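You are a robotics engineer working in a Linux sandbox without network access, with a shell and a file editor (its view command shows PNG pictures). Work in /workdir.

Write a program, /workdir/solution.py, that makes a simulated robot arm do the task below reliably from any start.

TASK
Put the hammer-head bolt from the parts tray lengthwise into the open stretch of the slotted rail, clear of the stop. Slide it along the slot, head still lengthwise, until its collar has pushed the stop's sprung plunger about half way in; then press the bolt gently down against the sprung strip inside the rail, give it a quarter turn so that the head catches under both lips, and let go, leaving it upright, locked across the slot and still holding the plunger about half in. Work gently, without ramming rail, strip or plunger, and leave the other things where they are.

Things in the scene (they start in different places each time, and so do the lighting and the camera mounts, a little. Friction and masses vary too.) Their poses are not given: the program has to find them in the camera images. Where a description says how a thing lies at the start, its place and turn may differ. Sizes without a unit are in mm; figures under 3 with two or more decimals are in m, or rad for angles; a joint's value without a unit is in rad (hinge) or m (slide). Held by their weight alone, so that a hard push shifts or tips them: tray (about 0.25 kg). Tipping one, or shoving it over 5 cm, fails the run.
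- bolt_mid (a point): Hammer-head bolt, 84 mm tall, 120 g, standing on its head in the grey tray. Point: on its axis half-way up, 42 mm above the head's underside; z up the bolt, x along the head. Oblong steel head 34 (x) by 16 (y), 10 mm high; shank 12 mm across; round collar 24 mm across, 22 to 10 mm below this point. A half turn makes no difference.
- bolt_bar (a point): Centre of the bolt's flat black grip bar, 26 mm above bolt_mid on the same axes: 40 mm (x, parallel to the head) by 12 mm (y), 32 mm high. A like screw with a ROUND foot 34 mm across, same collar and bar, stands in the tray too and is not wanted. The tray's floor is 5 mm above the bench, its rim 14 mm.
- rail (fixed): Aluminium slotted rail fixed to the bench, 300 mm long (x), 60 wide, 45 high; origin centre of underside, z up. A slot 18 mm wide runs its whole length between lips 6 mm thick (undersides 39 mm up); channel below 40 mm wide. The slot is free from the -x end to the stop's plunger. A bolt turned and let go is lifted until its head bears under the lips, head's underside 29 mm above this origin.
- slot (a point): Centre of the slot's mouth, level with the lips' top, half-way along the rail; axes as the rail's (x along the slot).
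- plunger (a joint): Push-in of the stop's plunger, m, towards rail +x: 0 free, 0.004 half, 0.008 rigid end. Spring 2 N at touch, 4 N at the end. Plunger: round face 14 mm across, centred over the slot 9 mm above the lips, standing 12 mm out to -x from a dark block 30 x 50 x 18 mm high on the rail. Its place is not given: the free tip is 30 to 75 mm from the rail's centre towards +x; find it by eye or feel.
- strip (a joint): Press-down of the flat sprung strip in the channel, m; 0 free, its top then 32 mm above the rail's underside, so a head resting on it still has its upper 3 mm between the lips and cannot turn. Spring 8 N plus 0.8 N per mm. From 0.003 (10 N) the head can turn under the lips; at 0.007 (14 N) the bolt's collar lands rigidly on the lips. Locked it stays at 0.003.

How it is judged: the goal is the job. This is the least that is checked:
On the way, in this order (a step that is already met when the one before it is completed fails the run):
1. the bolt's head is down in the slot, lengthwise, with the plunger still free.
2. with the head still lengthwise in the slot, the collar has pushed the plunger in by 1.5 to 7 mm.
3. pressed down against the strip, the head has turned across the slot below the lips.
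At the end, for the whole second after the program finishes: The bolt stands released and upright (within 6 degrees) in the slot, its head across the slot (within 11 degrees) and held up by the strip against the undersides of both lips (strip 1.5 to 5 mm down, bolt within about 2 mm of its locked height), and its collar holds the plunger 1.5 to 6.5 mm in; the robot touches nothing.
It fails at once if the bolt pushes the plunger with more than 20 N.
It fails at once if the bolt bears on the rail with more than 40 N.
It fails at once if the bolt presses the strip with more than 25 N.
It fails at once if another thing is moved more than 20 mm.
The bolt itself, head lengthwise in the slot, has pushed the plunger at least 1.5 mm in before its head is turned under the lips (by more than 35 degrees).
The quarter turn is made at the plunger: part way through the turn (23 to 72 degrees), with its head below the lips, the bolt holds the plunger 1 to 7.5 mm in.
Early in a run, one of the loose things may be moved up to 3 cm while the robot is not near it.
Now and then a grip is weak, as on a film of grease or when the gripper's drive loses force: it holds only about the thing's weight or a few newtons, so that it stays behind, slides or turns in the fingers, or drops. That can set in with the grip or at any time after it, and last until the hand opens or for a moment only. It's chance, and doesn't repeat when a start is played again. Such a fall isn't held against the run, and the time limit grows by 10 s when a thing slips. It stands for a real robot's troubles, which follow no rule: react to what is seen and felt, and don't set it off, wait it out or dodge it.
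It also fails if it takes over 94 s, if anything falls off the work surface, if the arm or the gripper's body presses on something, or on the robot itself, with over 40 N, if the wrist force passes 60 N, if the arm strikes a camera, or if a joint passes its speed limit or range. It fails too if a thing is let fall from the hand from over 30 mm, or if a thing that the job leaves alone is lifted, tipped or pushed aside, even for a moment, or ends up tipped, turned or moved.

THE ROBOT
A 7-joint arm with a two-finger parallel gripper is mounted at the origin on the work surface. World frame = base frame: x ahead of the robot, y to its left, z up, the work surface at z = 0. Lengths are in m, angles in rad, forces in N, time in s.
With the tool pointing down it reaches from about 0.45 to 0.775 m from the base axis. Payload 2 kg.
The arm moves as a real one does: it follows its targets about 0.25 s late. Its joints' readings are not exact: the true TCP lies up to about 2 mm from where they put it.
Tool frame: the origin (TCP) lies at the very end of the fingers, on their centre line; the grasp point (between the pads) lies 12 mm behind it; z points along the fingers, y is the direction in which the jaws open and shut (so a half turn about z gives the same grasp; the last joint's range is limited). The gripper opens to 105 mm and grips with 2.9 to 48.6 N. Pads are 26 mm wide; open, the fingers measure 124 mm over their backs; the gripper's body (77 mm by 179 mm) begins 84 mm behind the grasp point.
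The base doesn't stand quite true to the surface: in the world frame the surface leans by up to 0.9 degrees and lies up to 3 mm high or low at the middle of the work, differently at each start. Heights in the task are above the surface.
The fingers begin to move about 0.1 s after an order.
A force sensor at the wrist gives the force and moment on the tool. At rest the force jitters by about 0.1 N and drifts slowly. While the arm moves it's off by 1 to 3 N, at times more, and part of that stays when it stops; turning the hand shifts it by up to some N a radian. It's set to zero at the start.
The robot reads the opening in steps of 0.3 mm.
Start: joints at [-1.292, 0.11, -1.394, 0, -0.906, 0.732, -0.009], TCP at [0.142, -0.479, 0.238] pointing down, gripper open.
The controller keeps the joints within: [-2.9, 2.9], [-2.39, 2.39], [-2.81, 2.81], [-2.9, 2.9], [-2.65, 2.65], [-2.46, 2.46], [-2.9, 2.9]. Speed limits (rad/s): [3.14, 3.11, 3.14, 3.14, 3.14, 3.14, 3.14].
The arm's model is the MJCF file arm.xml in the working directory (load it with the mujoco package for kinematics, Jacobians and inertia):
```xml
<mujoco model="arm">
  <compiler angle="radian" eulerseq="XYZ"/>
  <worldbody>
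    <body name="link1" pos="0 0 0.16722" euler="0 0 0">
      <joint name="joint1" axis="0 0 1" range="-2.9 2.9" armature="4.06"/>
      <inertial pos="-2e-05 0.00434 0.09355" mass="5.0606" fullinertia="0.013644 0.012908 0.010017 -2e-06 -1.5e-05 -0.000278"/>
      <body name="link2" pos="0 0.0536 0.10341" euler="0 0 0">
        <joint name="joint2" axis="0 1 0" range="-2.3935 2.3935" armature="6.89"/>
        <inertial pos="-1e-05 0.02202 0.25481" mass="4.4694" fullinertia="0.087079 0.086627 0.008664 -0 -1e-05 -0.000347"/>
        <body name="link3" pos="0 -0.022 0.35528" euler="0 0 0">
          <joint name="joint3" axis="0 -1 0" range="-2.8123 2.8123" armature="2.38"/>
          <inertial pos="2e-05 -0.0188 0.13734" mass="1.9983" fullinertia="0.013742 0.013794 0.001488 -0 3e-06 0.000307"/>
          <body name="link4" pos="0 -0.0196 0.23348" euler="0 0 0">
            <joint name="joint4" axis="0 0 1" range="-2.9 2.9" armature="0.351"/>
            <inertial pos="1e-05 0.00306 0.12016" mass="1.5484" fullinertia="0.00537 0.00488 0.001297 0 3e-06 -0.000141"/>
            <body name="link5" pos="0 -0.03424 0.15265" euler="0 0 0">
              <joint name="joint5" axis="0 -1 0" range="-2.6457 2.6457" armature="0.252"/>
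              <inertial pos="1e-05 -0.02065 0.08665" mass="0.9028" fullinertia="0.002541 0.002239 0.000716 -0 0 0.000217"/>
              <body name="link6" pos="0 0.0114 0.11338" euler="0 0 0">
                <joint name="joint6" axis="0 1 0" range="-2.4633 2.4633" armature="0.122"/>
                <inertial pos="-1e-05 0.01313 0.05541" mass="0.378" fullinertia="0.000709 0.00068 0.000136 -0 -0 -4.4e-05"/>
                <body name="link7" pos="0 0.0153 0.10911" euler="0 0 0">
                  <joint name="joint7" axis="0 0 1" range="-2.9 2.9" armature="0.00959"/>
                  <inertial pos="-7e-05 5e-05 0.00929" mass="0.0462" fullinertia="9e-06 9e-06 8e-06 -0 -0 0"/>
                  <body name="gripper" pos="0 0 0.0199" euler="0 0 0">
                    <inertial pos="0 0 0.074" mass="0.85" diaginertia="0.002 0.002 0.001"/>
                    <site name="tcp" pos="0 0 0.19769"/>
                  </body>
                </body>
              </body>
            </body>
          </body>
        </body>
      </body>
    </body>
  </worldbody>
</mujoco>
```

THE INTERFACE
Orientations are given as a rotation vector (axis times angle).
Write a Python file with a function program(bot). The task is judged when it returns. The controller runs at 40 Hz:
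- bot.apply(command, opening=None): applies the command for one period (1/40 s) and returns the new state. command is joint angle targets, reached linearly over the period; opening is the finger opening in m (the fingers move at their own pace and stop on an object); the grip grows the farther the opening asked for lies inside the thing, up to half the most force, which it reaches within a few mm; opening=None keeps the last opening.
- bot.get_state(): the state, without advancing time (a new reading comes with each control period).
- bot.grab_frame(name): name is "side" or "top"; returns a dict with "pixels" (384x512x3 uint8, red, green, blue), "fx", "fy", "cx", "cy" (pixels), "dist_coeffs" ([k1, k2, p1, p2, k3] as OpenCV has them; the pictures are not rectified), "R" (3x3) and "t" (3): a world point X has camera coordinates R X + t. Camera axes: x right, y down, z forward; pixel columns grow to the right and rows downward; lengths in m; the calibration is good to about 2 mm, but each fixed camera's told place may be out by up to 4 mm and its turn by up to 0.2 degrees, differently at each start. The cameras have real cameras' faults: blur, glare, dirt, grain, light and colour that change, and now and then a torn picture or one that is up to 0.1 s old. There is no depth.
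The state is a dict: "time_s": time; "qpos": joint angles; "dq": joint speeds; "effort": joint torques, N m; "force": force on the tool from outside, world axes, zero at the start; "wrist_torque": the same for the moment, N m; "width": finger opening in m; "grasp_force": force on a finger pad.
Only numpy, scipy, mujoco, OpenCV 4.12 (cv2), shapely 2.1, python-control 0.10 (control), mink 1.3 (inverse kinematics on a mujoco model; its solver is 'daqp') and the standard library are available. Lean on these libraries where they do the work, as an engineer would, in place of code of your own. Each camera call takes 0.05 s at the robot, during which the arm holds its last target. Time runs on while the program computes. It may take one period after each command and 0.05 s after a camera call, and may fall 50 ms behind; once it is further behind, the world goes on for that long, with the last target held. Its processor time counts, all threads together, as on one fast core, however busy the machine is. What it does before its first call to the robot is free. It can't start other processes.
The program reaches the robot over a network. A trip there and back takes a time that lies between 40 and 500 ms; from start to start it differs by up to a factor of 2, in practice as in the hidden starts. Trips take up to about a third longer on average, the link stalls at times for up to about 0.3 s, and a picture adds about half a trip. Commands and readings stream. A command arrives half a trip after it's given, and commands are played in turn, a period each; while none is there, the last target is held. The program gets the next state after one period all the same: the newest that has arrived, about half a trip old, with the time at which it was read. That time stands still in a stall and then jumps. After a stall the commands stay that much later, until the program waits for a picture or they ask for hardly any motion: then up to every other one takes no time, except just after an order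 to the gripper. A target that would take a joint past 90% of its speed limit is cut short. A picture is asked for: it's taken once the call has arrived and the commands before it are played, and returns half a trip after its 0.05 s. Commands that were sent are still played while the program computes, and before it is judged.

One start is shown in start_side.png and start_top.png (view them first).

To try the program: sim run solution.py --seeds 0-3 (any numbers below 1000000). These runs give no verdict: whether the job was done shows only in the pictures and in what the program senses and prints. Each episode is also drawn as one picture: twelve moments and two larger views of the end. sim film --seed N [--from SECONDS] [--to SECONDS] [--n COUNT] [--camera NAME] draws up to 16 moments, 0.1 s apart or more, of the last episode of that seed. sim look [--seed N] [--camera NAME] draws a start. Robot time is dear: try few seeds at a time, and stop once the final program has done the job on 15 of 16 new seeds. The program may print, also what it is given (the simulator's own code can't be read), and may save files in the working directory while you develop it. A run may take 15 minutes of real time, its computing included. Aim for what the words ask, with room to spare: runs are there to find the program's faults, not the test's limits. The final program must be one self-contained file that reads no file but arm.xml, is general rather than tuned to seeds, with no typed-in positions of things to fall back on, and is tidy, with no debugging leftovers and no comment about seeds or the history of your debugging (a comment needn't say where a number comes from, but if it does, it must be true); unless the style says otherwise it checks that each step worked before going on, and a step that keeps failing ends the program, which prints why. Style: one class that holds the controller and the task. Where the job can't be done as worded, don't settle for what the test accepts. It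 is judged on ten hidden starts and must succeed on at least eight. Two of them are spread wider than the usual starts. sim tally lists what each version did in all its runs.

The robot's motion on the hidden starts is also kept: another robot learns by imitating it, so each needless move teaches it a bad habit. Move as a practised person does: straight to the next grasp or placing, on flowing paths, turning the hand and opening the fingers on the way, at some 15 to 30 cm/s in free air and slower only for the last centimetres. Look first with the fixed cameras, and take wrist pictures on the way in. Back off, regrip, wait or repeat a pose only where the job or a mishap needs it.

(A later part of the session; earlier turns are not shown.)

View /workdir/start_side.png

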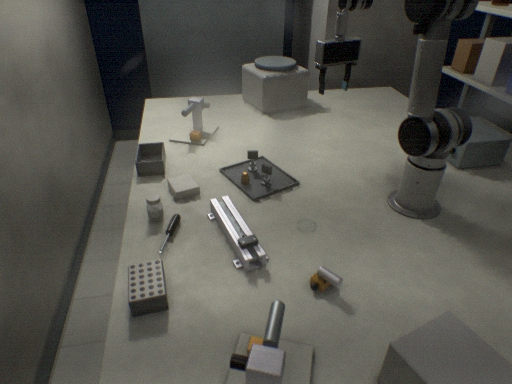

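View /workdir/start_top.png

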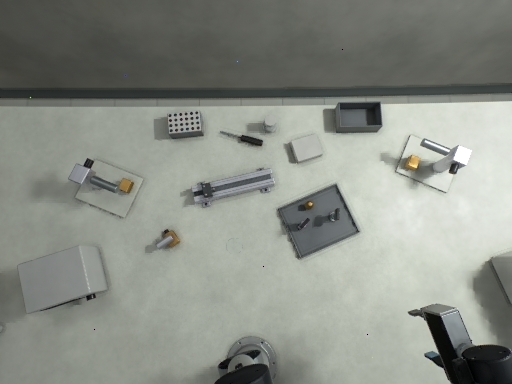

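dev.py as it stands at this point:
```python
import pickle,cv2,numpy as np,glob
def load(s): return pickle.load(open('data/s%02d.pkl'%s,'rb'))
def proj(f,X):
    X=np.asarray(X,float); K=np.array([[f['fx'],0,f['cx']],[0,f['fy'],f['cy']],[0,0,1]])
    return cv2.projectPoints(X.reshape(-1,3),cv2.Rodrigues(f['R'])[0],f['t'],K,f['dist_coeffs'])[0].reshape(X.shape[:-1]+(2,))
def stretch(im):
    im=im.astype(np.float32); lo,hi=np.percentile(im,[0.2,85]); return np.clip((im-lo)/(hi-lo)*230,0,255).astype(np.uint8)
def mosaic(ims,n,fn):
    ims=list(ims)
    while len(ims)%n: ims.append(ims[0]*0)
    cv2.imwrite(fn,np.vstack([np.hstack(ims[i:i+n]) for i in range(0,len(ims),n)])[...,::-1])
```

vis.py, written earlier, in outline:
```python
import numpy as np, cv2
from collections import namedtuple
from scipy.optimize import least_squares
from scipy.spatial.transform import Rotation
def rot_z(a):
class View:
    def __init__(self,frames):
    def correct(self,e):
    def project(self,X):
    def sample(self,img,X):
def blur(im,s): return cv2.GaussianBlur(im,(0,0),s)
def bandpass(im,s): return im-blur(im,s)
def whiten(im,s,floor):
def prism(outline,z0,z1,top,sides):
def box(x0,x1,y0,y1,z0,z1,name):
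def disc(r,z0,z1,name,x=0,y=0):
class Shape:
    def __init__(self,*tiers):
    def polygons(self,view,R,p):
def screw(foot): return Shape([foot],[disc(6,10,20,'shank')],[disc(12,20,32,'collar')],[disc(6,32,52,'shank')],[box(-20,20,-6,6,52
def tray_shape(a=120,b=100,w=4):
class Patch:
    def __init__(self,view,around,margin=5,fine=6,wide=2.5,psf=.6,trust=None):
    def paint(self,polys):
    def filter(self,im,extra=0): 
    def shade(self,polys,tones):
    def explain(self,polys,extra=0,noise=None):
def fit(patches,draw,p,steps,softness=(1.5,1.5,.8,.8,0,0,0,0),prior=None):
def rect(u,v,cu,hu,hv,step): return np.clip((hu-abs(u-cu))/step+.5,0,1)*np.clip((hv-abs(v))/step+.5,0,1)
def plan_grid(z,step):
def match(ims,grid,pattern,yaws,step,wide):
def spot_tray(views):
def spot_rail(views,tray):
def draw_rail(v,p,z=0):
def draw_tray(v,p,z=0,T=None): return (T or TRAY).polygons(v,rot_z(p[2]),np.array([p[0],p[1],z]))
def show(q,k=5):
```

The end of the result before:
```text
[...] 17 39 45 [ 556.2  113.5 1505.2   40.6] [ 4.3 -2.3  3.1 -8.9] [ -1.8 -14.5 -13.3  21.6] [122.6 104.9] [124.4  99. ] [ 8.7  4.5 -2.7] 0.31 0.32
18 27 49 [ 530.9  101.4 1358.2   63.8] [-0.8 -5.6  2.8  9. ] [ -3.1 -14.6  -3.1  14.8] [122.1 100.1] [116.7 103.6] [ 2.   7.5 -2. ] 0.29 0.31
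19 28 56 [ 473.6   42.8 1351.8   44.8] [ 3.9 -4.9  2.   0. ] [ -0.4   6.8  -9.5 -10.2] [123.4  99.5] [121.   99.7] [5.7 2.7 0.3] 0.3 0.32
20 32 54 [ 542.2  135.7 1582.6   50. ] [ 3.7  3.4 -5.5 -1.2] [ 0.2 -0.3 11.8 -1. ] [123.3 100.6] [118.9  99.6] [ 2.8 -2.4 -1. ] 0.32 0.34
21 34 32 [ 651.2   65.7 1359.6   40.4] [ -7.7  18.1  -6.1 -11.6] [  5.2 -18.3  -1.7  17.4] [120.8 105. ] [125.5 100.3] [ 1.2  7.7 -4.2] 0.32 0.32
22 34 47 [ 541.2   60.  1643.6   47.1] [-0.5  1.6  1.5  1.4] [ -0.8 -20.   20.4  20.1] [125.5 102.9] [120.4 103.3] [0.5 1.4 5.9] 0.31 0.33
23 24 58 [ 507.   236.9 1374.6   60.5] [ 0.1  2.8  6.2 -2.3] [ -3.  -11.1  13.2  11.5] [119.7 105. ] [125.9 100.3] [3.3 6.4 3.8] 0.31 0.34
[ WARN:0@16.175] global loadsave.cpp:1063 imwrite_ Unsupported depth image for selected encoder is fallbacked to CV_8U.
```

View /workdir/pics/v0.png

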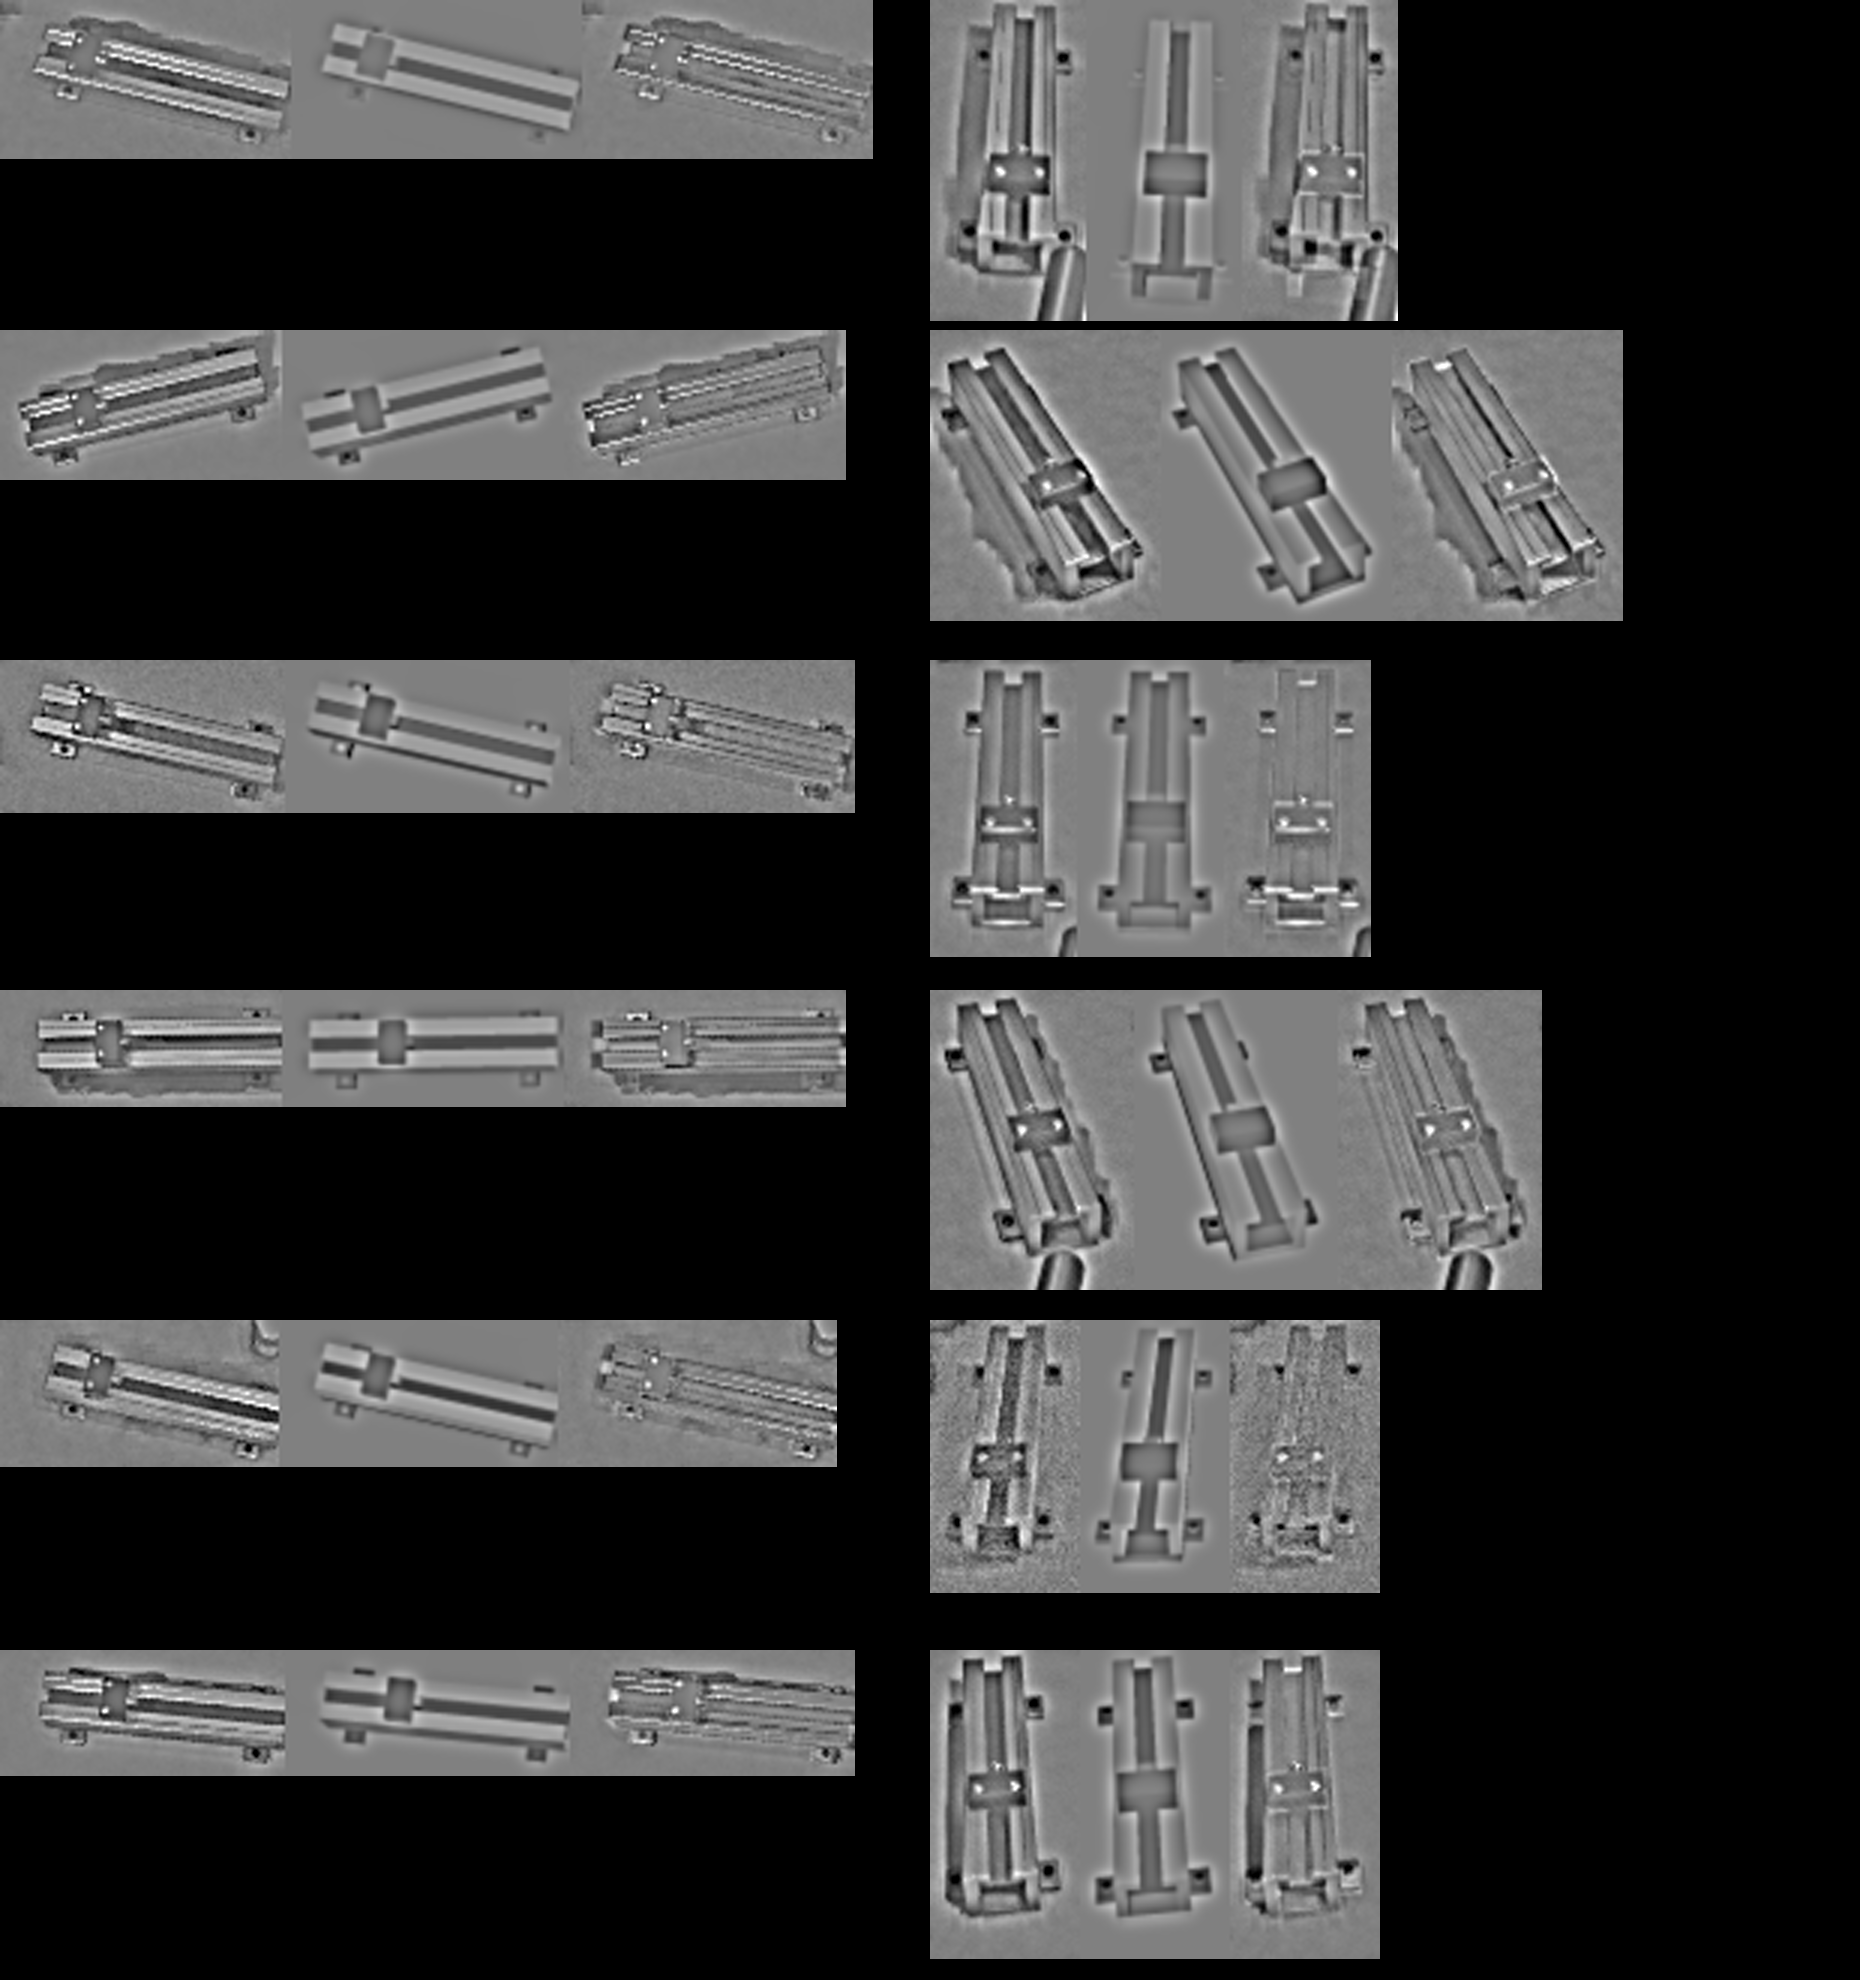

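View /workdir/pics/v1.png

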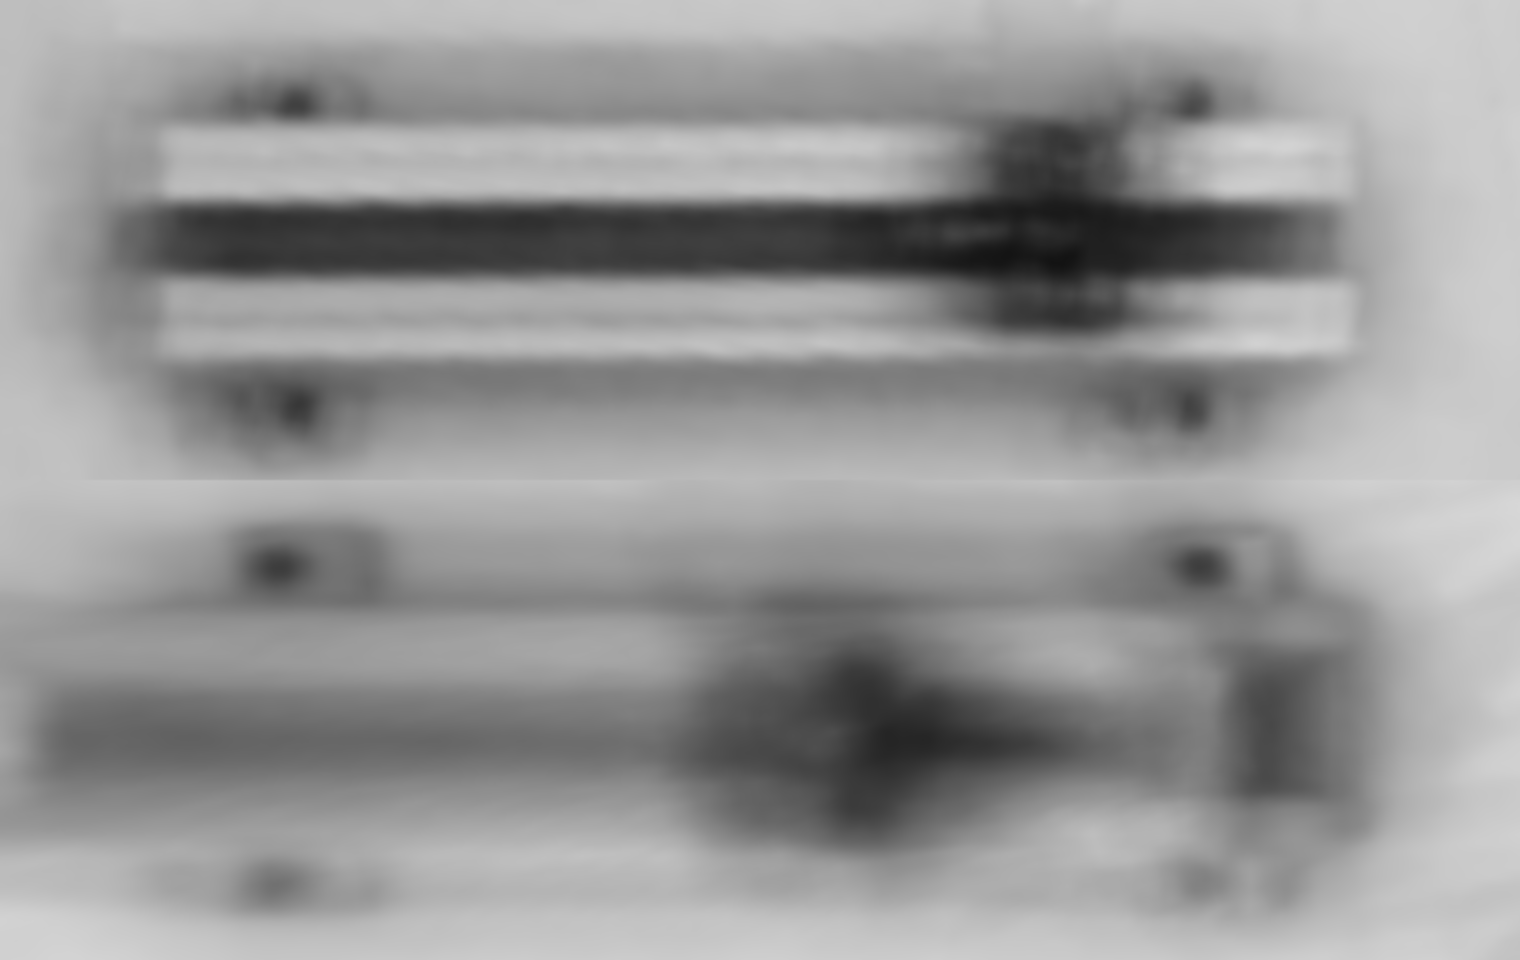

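```bash
cd /workdir; cat >> vis.py <<'E'

def draw_screws(v,screws):
    out=[]
    for k,(shape,p) in sorted(enumerate(screws),key=lambda s:-np.linalg.norm(s[1][1][:2]-v.eye[:2])):
        out+=[((k,l),uv) for l,uv in shape.polygons(v,rot_z(p[3]),p[:3])]
    return out
def plain(v,floor):
    c=blur(v.rgb,.8)+10; warm=np.log(c[...,0]/c[...,2])
    return 1-cv2.dilate((warm>np.median(v.sample(warm,floor))+.3).astype(np.uint8),np.ones((3,3)))
def tray_floor(tray,step=.002):
    u,w=np.meshgrid(np.arange(-.11,.1101,step),np.arange(-.09,.0901,step),indexing='ij')
    return np.stack([u,w,u*0+.005],-1)@rot_z(tray[2]).T+[tray[0],tray[1],0]
def spot_screws(views,trays,count=5,dbg=None):
    tray=trays[0]; floor=tray_floor(tray); mid=floor.mean((0,1)); yaws=np.arange(12)*np.pi/12
    score=np.zeros((12,)+floor.shape[:2])
    for v,tr in zip(views,trays):
        tp=draw_tray(v,tr)
        q=Patch(v,tp+draw_tray(v,tr,.085),fine=3,trust=plain(v,floor)); q.explain(tp)
        bg=blur(q.shade(tp,q.tones),q.psf); rest=q.image-bg
        bg+=cv2.medianBlur(np.clip(rest-np.median(rest)+128,0,255).astype(np.uint8),21)+np.median(rest)-128
        d=np.clip(np.log((q.image+10)/np.maximum(bg+10,10)),-.4,.3).astype(np.float32)*q.trust
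        if dbg is not None: dbg.append(d)
        at=(v.project(floor+[0,0,.068])-q.lo).astype(np.float32); c=v.project(mid+[0,0,.068])
        for i,yaw in enumerate(yaws):
            k=np.zeros((124,124),np.uint8); whole=k.copy()
            for l,uv in BOLT.polygons(v,rot_z(yaw),mid):
                cv2.fillConvexPoly(k if l.startswith('bar') else whole,((uv-c+15.5)*4-.5).round().astype(np.int32),1)
            k,whole=[cv2.resize(x.astype(np.float32),(31,31),interpolation=cv2.INTER_AREA) for x in (k,whole)]
            ring=blur(k,1.8)*(1-k)*(1-whole)
            s=cv2.filter2D(d,-1,ring/ring.sum()-k/k.sum())
            score[i]+=np.sqrt(np.maximum(cv2.remap(cv2.dilate(s,np.ones((3,3)))*.7+.3*s,at,None,cv2.INTER_LINEAR),0))
    best,which=score.max(0),score.argmax(0); out=[]
    for _ in range(count):
        i=np.unravel_index(best.argmax(),best.shape); out.append((best[i],np.r_[floor[i],yaws[which[i]]]))
        best[np.linalg.norm(floor-floor[i],axis=2)<.03]=0
    return out
E
cat > t3.py <<'E'
from dev import *; from vis import *; import time
np.set_printoptions(suppress=True,linewidth=200,precision=2)
ims=[];out={}
for s in range(24):
    fr=load(s); V=[View(fr[0::2]),View(fr[1::2])]
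    q=spot_tray(V); T=[]
    for v in V:
        P=Patch(v,draw_tray(v,q[1:]),fine=3,margin=6); T.append(fit([P],draw_tray,q[1:],[.0015,.0015,.01],(2,1.5,1,.5,0))[0])
    t=time.time(); dbg=[]
    c=spot_screws(V,T,4,dbg); print(s,np.array([x[0] for x in c]),(T[1]-T[0])*1e3,time.time()-t)
    out[s]=(T,c)
    for v in V:
        u,w=v.project(np.array([*q[1:3],.03])).round().astype(int); lo=np.array([u-34,w-30])
        im=cv2.resize(stretch(v.rgb[w-30:w+30,u-34:u+34]),None,fx=3.4,fy=3.4,interpolation=cv2.INTER_CUBIC)
        for (sc,p),col in zip(c[:3],[(255,0,0),(0,255,0),(0,0,255)]):
            for l,uv in BOLT.polygons(v,rot_z(p[3]),p[:3]):
                if l=='bar top': cv2.polylines(im,[((uv-lo+.5)*3.4).astype(np.int32)],True,col)
        ims.append(im)
mosaic(ims,8,'pics/v0.png');pickle.dump(out,open('scr.pkl','wb'))
E
export OMP_NUM_THREADS=1 OPENBLAS_NUM_THREADS=1; python t3.py
```

View /workdir/pics/v0.png

```text
0 [1.03 0.99 0.77 0.68] [-4.76  4.4   1.75] 0.04449009895324707
1 [1.13 0.94 0.67 0.66] [ 7.13  8.2  -5.57] 0.04212021827697754
2 [1.02 0.99 0.8  0.78] [4.13 3.59 3.1 ] 0.04856109619140625
3 [1.11 0.95 0.66 0.65] [ 1.13  9.98 -4.02] 0.03755378723144531
4 [0.78 0.7  0.59 0.56] [ 6.54 -0.59 12.56] 0.05050182342529297
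5 [1.1  0.9  0.72 0.61] [4.62 7.64 4.21] 0.048248291015625
6 [0.97 0.97 0.71 0.69] [0.64 6.59 9.19] 0.051581621170043945
7 [1.1  1.06 0.75 0.71] [4.62 1.35 2.74] 0.044326066970825195
8 [1.15 1.1  0.7  0.69] [-1.72  2.81  0.45] 0.05015230178833008
9 [1.08 1.08 0.97 0.77] [ 4.51 15.93  6.69] 0.048364877700805664
10 [1.09 0.91 0.76 0.72] [1.73 5.03 8.57] 0.04046916961669922
11 [0.98 0.88 0.63 0.62] [11.06  1.07 -7.93] 0.04740619659423828
12 [1.01 0.85 0.84 0.62] [5.94 0.76 5.05] 0.0452573299407959
13 [1.13 1.03 0.73 0.7 ] [-3.72 -0.7   7.13] 0.045244455337524414
14 [1.12 1.08 0.71 0.64] [ 5.62  2.41 -0.64] 0.04727792739868164
15 [1.02 0.84 0.75 0.7 ] [ 7.35 16.75  6.98] 0.04835796356201172
16 [1.07 1.07 0.77 0.75] [ 7.86 -0.69 -2.21] 0.04310941696166992
17 [0.91 0.76 0.65 0.65] [ 7.54  6.13 -1.54] 0.04541969299316406
18 [1.14 1.04 0.88 0.65] [4.2  7.73 2.38] 0.052110910415649414
19 [1.05 1.02 0.84 0.77] [ 6.14  3.3  -0.86] 0.04466819763183594
20 [0.96 0.91 0.77 0.75] [ 3.04 -1.27  0.15] 0.04951310157775879
21 [1.07 1.01 0.75 0.74] [-4.83 -1.96 -0.96] 0.047501325607299805
22 [1.05 0.82 0.75 0.74] [0.93 2.16 3.73] 0.04931187629699707
23 [1.1  1.08 0.78 0.68] [2.24 0.32 3.76] 0.04523158073425293
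```

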